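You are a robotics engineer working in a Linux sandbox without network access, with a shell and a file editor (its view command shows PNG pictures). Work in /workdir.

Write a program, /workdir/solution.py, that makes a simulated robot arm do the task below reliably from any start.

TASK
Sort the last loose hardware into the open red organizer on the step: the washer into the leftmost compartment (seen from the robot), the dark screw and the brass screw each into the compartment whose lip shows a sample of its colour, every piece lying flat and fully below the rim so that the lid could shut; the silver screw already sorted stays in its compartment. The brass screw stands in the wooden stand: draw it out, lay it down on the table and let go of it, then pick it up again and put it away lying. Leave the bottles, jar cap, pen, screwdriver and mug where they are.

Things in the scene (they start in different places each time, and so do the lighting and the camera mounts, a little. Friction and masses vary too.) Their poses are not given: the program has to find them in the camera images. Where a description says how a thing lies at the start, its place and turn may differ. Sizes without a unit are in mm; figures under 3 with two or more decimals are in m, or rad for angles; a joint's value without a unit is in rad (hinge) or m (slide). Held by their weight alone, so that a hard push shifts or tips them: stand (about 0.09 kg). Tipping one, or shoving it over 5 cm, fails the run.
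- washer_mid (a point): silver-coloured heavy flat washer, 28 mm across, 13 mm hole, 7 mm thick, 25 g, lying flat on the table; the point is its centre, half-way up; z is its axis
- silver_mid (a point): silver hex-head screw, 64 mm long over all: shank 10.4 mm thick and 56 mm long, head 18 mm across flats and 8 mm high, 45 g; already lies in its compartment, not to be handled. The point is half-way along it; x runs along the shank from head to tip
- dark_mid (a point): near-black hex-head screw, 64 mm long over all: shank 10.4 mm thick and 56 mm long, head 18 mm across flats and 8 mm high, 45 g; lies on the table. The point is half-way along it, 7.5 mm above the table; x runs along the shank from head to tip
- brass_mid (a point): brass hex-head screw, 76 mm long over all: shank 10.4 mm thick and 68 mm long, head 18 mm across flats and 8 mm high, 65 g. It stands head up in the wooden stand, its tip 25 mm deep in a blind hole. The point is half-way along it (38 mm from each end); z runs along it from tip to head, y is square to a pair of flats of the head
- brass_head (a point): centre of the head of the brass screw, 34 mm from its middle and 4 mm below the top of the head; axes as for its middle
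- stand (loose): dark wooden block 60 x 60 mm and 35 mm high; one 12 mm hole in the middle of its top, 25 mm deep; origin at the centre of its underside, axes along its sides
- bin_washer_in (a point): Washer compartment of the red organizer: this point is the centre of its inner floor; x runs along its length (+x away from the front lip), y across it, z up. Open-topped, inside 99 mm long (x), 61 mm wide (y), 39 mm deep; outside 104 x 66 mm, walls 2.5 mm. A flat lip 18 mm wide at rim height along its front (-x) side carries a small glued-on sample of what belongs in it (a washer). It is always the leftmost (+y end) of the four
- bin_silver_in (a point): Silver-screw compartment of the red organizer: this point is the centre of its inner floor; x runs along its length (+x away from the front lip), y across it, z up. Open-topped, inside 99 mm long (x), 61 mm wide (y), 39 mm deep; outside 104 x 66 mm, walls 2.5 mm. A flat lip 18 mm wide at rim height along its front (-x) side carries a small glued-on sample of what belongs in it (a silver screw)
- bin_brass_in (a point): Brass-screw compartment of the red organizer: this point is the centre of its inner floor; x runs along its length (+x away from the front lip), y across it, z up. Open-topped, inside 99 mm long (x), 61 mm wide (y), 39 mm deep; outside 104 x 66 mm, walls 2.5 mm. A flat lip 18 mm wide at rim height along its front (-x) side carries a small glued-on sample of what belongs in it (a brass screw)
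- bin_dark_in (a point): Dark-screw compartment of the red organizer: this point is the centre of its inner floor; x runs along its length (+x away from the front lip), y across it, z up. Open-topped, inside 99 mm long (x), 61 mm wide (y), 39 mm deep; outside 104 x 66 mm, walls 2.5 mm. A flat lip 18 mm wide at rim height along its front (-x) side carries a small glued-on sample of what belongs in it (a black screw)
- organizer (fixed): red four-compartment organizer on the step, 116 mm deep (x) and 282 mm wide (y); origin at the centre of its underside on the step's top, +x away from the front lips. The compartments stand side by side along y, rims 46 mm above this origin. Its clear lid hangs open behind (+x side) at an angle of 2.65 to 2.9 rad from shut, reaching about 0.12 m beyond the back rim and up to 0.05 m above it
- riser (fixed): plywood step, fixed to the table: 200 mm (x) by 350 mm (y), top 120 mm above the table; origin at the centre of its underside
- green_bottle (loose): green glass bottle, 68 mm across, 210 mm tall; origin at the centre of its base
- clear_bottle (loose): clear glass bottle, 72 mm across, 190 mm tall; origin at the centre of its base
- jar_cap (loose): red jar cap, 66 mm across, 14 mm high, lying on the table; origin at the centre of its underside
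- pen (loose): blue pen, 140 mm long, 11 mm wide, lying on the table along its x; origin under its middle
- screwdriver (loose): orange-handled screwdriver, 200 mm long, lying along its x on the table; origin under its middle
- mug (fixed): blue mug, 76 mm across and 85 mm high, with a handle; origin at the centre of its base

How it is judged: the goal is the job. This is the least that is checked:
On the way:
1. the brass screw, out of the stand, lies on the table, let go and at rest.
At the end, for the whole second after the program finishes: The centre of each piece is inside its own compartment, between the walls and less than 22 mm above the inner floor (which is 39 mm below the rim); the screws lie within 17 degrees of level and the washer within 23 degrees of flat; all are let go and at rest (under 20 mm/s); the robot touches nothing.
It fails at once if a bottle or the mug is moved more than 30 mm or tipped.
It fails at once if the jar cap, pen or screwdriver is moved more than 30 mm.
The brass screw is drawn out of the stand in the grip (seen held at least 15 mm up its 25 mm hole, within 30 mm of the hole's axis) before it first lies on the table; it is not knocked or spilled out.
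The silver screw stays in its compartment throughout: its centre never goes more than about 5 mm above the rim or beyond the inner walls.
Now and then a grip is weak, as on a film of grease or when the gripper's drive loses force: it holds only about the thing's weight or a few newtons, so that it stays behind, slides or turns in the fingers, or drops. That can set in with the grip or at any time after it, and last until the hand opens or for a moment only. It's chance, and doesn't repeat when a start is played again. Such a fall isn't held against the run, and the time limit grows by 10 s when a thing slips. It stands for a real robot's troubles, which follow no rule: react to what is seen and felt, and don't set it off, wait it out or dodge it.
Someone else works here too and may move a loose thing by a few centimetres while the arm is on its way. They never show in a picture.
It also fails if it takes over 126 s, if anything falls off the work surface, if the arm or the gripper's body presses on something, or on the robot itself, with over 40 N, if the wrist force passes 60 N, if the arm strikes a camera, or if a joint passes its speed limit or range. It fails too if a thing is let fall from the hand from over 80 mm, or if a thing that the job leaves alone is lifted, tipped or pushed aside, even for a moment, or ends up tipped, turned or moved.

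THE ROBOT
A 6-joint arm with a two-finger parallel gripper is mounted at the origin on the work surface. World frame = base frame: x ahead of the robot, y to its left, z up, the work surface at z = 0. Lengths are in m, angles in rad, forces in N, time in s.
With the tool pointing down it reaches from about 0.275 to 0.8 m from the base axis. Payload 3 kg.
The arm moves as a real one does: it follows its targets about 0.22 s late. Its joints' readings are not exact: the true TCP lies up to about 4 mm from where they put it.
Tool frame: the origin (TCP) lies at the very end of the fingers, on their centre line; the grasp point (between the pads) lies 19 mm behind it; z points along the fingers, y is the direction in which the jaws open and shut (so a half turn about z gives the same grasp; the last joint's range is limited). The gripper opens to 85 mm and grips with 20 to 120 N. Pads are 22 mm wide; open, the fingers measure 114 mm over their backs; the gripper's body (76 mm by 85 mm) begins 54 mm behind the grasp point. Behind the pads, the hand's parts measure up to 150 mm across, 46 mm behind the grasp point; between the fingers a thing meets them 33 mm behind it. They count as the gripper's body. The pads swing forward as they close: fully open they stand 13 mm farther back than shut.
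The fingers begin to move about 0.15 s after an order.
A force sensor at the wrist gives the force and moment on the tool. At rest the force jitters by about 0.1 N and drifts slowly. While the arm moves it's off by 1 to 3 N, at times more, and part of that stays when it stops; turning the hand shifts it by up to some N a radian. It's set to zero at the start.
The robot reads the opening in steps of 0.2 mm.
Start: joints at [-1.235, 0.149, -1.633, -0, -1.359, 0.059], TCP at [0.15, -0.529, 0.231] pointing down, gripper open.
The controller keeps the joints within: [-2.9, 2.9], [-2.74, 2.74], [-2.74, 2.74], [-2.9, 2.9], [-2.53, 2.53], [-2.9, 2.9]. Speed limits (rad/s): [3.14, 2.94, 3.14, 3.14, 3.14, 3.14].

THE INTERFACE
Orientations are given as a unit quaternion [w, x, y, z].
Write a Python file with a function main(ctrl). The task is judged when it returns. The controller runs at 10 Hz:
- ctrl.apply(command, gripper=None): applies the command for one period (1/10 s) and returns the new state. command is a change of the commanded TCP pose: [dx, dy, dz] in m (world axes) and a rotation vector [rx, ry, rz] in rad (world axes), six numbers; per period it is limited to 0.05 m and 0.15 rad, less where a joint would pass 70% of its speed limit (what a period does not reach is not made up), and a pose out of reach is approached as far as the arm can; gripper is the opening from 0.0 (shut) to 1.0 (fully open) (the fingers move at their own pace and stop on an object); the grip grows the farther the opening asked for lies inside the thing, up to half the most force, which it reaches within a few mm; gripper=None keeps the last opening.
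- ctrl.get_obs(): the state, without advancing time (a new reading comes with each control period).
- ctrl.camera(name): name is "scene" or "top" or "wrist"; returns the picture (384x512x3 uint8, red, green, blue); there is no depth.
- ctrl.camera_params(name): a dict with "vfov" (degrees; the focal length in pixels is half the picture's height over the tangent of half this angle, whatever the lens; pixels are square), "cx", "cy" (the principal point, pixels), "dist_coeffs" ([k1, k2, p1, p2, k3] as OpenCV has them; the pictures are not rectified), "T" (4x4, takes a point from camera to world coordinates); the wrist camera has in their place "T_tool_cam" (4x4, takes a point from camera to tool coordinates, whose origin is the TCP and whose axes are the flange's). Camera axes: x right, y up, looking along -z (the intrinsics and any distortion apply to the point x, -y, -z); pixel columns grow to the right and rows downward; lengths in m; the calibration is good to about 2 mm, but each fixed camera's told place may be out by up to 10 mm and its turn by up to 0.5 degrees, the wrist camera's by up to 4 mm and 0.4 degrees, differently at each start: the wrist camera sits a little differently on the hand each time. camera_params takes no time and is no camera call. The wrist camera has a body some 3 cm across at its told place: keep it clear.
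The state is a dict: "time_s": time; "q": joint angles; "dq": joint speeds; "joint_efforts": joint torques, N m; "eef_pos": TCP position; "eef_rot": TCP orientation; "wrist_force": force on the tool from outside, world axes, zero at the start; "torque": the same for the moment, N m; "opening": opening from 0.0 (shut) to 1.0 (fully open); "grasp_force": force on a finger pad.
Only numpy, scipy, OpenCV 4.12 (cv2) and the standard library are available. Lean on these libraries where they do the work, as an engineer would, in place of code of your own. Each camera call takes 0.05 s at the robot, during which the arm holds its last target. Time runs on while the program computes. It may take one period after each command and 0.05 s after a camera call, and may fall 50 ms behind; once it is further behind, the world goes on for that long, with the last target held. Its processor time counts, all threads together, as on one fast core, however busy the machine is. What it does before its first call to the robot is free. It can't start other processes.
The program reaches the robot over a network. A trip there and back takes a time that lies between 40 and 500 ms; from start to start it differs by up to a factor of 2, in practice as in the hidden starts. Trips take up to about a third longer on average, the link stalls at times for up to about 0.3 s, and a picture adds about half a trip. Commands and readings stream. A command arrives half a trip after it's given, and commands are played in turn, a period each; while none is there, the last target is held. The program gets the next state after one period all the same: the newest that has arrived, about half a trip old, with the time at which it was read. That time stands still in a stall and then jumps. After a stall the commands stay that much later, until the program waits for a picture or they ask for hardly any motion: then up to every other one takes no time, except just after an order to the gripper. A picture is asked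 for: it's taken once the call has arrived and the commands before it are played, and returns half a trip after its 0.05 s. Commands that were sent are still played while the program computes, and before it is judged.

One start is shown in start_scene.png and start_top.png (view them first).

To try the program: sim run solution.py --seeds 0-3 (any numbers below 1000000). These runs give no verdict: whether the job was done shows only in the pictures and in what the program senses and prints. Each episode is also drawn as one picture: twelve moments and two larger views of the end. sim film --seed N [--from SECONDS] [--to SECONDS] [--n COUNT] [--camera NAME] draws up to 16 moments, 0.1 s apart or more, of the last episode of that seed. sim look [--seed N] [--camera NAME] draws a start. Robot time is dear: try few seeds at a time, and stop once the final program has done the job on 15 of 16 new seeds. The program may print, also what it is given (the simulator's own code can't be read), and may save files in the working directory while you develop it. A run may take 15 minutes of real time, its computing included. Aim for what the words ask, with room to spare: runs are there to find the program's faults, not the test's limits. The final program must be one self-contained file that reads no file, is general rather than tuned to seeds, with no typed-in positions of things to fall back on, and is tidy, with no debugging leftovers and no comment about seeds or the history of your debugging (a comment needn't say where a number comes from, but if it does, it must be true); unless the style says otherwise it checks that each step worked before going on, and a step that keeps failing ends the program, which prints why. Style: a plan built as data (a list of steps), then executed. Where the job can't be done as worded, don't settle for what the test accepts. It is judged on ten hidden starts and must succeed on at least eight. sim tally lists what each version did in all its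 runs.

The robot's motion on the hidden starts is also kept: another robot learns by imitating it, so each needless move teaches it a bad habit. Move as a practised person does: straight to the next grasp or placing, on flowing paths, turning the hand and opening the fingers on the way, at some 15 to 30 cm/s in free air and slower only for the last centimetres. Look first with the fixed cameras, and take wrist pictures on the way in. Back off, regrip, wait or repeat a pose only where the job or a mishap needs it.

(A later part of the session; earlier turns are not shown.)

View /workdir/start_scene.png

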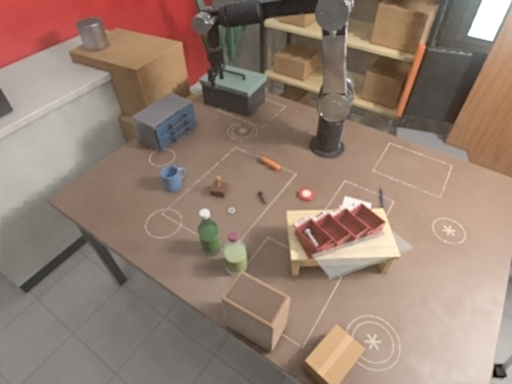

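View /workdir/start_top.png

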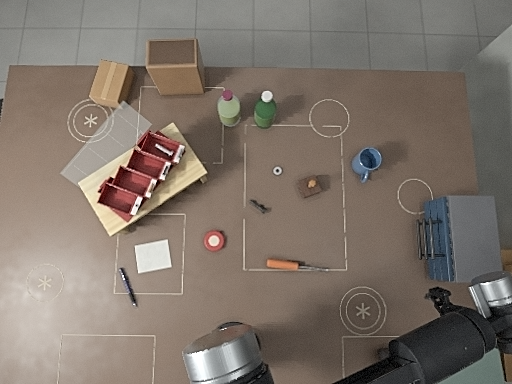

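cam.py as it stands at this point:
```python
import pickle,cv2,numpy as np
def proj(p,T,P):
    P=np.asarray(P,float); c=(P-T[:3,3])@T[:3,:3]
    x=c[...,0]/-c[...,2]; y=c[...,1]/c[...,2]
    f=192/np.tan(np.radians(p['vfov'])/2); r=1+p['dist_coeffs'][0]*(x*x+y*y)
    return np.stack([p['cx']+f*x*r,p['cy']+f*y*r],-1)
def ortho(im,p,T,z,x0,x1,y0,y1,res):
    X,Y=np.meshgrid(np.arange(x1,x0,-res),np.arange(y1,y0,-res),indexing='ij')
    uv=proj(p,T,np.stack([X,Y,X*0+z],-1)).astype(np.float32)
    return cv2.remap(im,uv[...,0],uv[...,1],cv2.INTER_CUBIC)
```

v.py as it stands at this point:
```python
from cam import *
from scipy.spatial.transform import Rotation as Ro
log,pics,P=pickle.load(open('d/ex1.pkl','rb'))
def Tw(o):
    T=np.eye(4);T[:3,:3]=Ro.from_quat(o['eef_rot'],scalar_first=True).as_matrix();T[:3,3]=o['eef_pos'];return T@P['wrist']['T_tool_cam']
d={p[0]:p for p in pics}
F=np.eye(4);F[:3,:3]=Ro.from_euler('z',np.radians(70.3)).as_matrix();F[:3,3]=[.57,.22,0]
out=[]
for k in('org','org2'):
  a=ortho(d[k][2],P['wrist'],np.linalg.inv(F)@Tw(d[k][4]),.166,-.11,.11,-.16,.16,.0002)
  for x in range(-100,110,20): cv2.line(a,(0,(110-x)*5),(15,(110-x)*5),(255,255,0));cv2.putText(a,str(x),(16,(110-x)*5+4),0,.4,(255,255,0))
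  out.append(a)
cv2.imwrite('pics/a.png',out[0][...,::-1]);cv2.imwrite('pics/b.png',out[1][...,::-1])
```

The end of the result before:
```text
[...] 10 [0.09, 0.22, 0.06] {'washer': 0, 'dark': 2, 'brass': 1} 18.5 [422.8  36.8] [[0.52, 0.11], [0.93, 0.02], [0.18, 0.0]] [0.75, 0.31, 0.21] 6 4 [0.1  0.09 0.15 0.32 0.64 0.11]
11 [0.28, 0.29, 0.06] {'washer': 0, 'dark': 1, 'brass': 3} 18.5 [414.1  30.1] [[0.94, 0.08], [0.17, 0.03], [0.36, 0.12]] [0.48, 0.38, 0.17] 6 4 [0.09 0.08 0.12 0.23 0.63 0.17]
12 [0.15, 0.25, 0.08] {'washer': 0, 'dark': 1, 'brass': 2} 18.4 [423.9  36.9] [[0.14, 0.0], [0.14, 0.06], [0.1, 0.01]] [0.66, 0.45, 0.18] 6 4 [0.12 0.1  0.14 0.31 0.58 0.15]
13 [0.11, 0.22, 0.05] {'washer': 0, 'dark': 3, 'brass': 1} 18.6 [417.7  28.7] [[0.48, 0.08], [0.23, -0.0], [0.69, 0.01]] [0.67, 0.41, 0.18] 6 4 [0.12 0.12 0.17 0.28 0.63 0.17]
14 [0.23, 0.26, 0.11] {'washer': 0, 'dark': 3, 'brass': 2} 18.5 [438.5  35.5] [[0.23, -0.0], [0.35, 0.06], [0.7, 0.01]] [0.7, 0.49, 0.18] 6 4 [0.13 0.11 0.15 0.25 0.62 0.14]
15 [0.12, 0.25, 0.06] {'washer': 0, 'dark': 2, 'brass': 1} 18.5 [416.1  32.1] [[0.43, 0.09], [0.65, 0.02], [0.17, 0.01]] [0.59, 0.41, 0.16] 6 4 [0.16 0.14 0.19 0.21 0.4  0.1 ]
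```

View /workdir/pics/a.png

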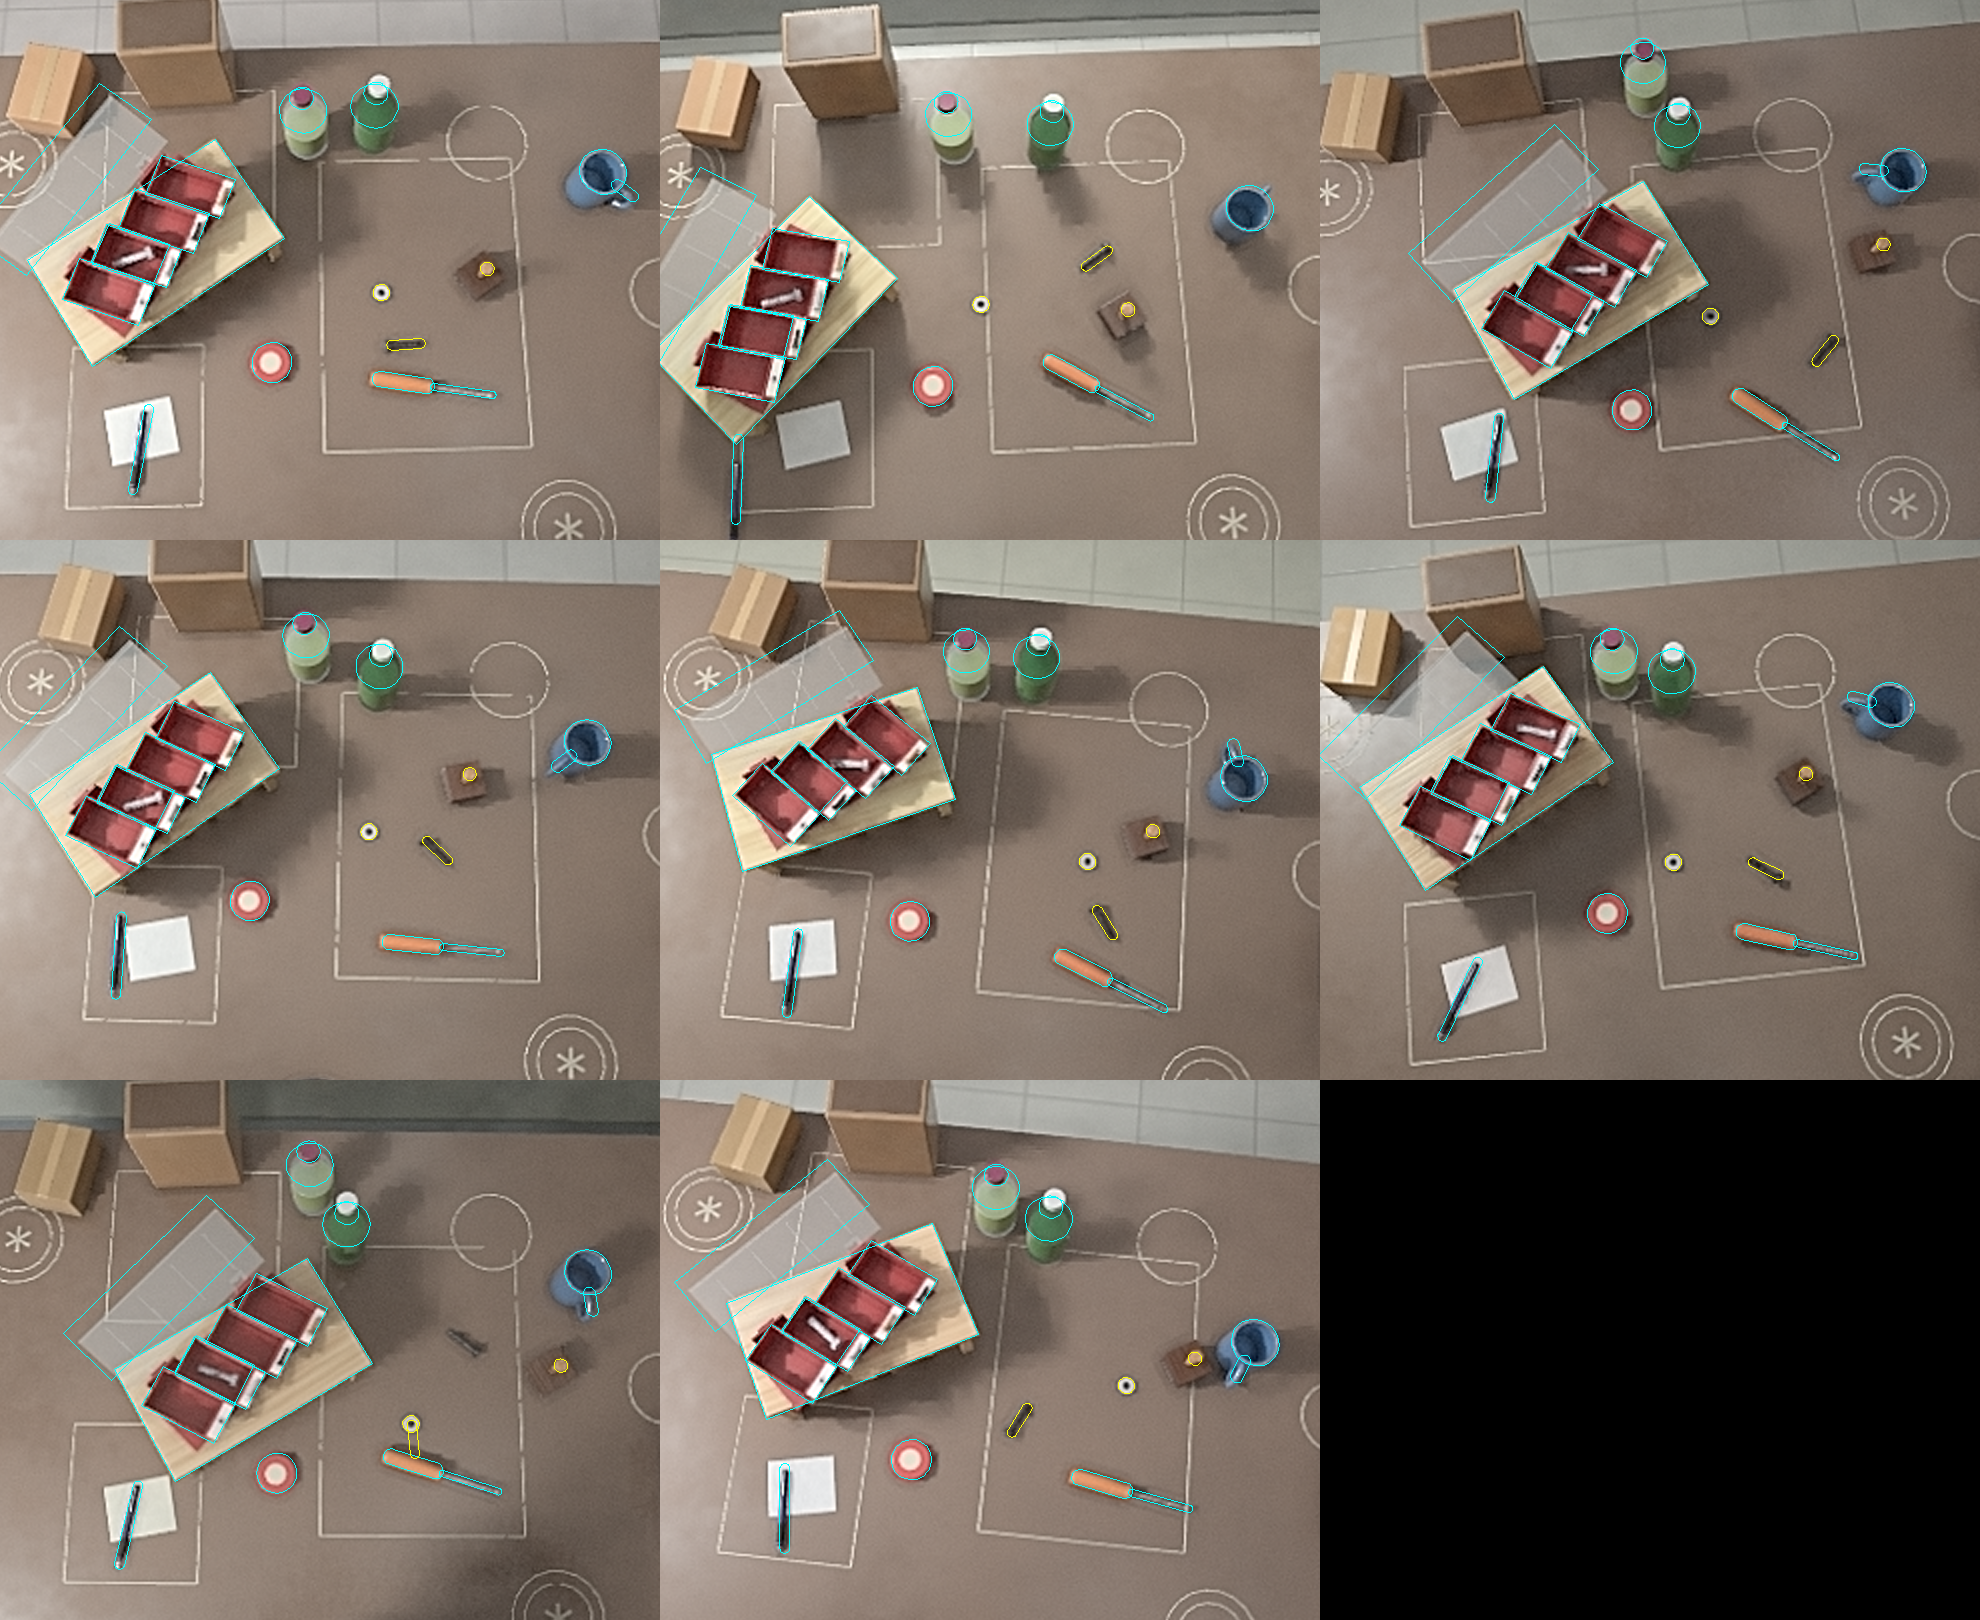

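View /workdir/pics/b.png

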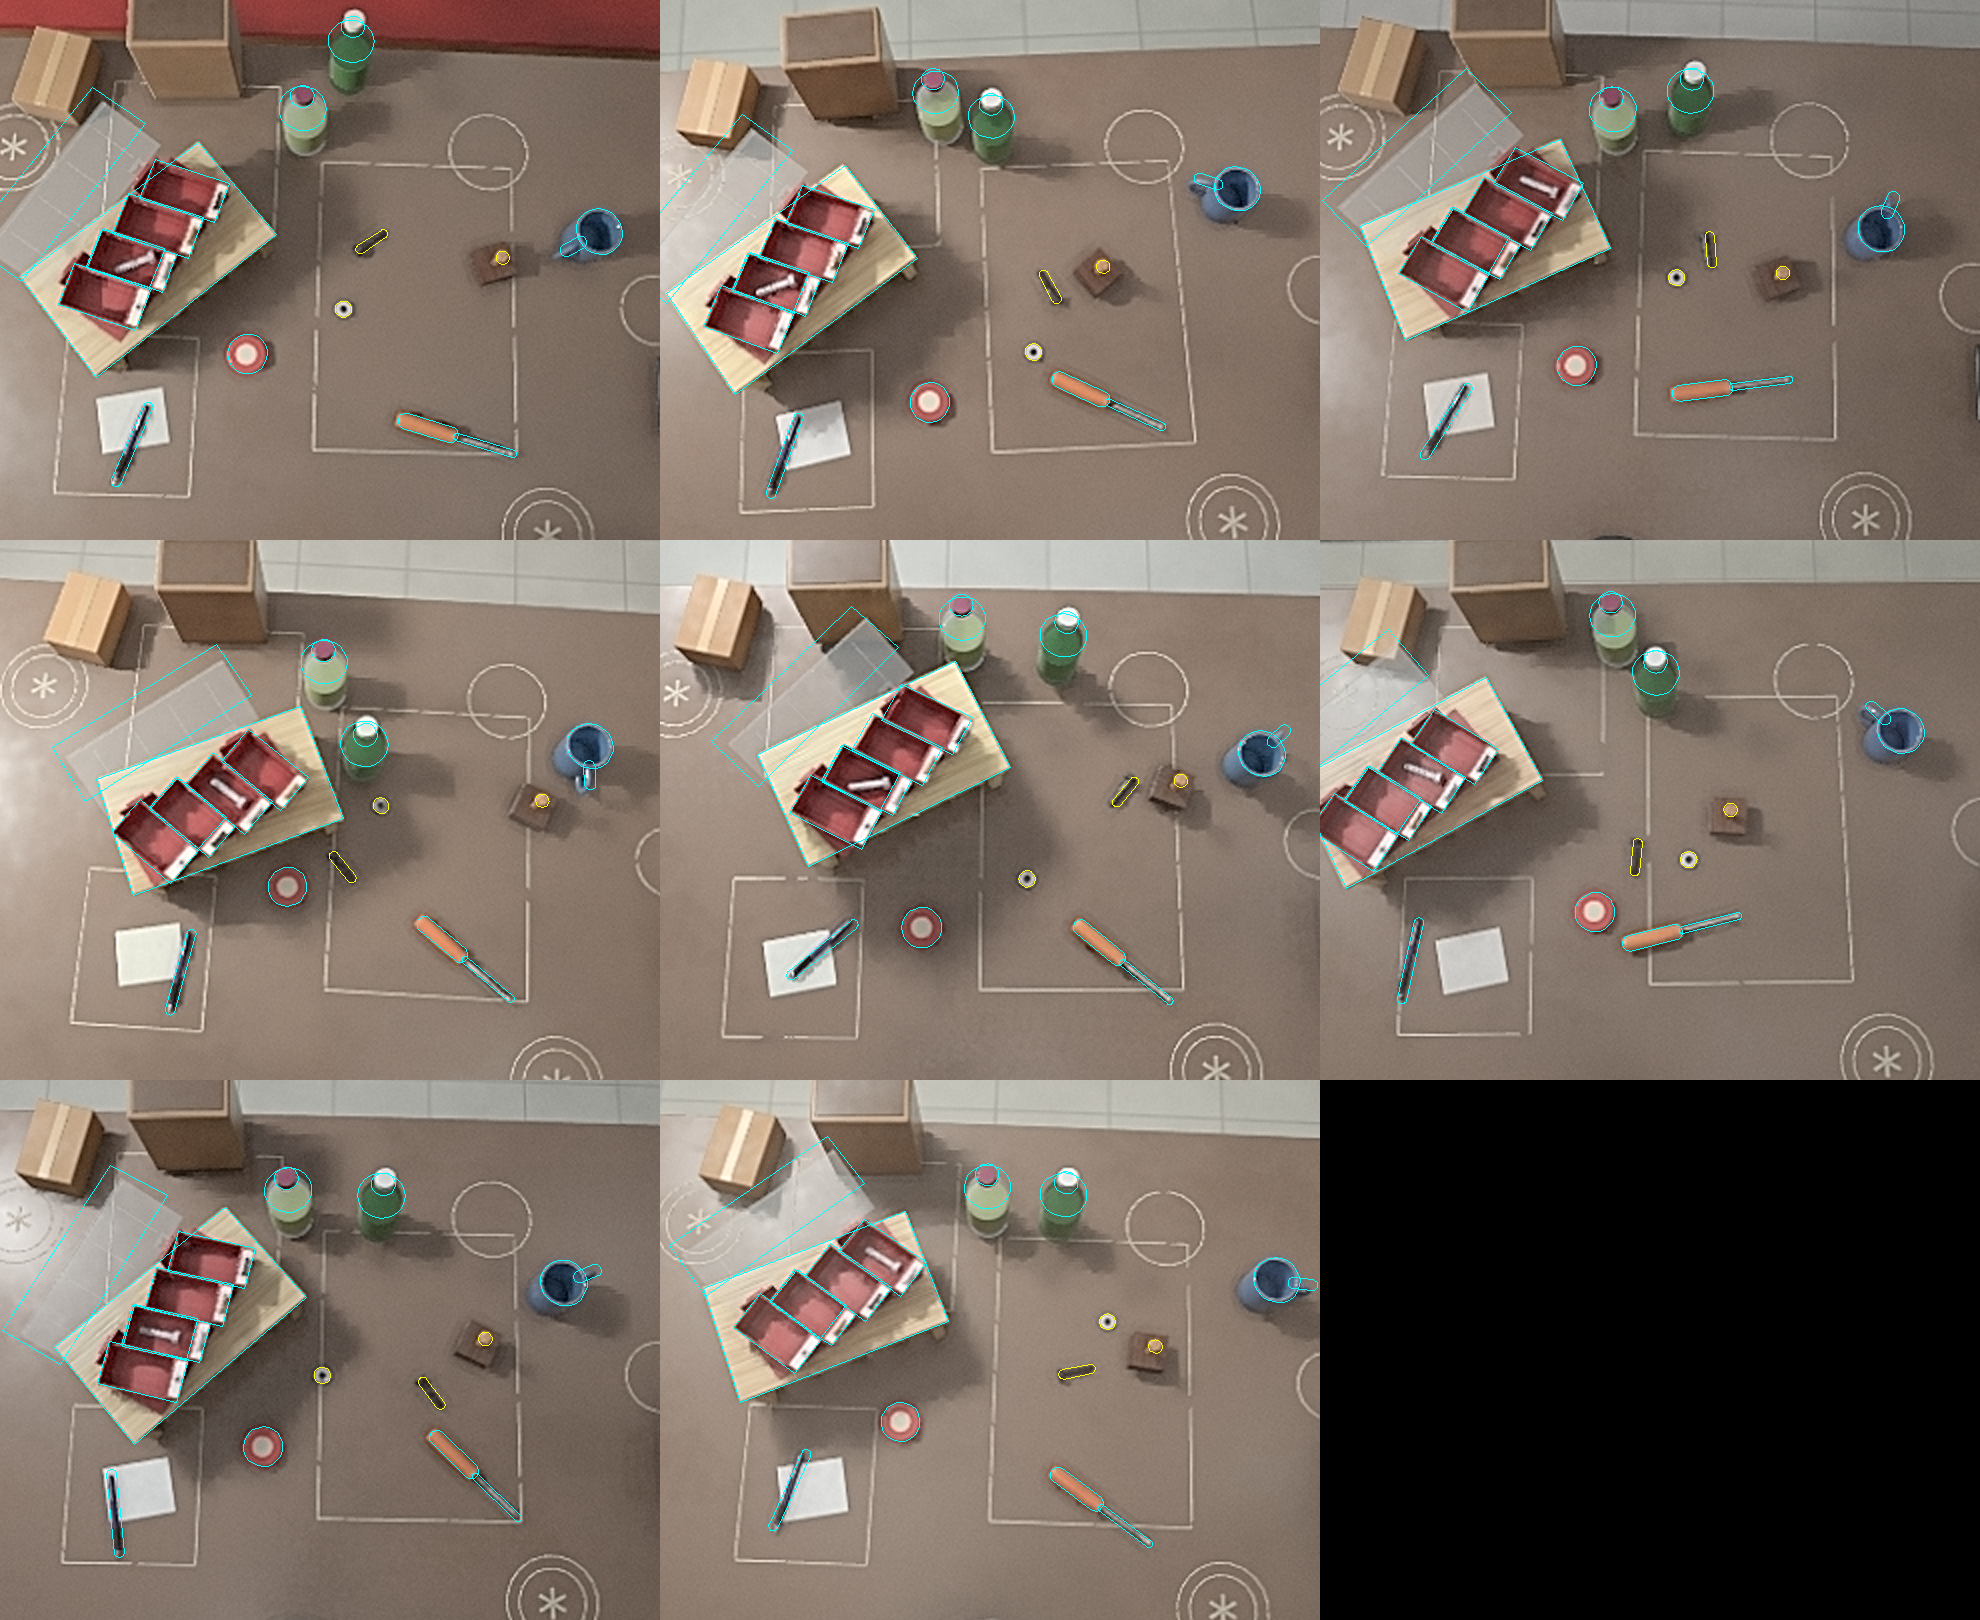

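```bash
cd /workdir; cat > v.py <<'E'
from cam import *
a=[]
for i,box in((12,(.48,.74,-.05,.25)),(6,(.38,.64,-.42,-.12))):
  d=pickle.load(open(f'd/seed{i}.pkl','rb'))
  a.append(np.hstack([ortho(d[c],d[c+'_p'],d[c+'_p']['T'],.166*(i==12),*box,.0005)[:520,:600] for c in('top','scene')]))
cv2.imwrite('pics/a.png',np.vstack(a)[...,::-1])
E
python3 v.py
```

View /workdir/pics/a.png

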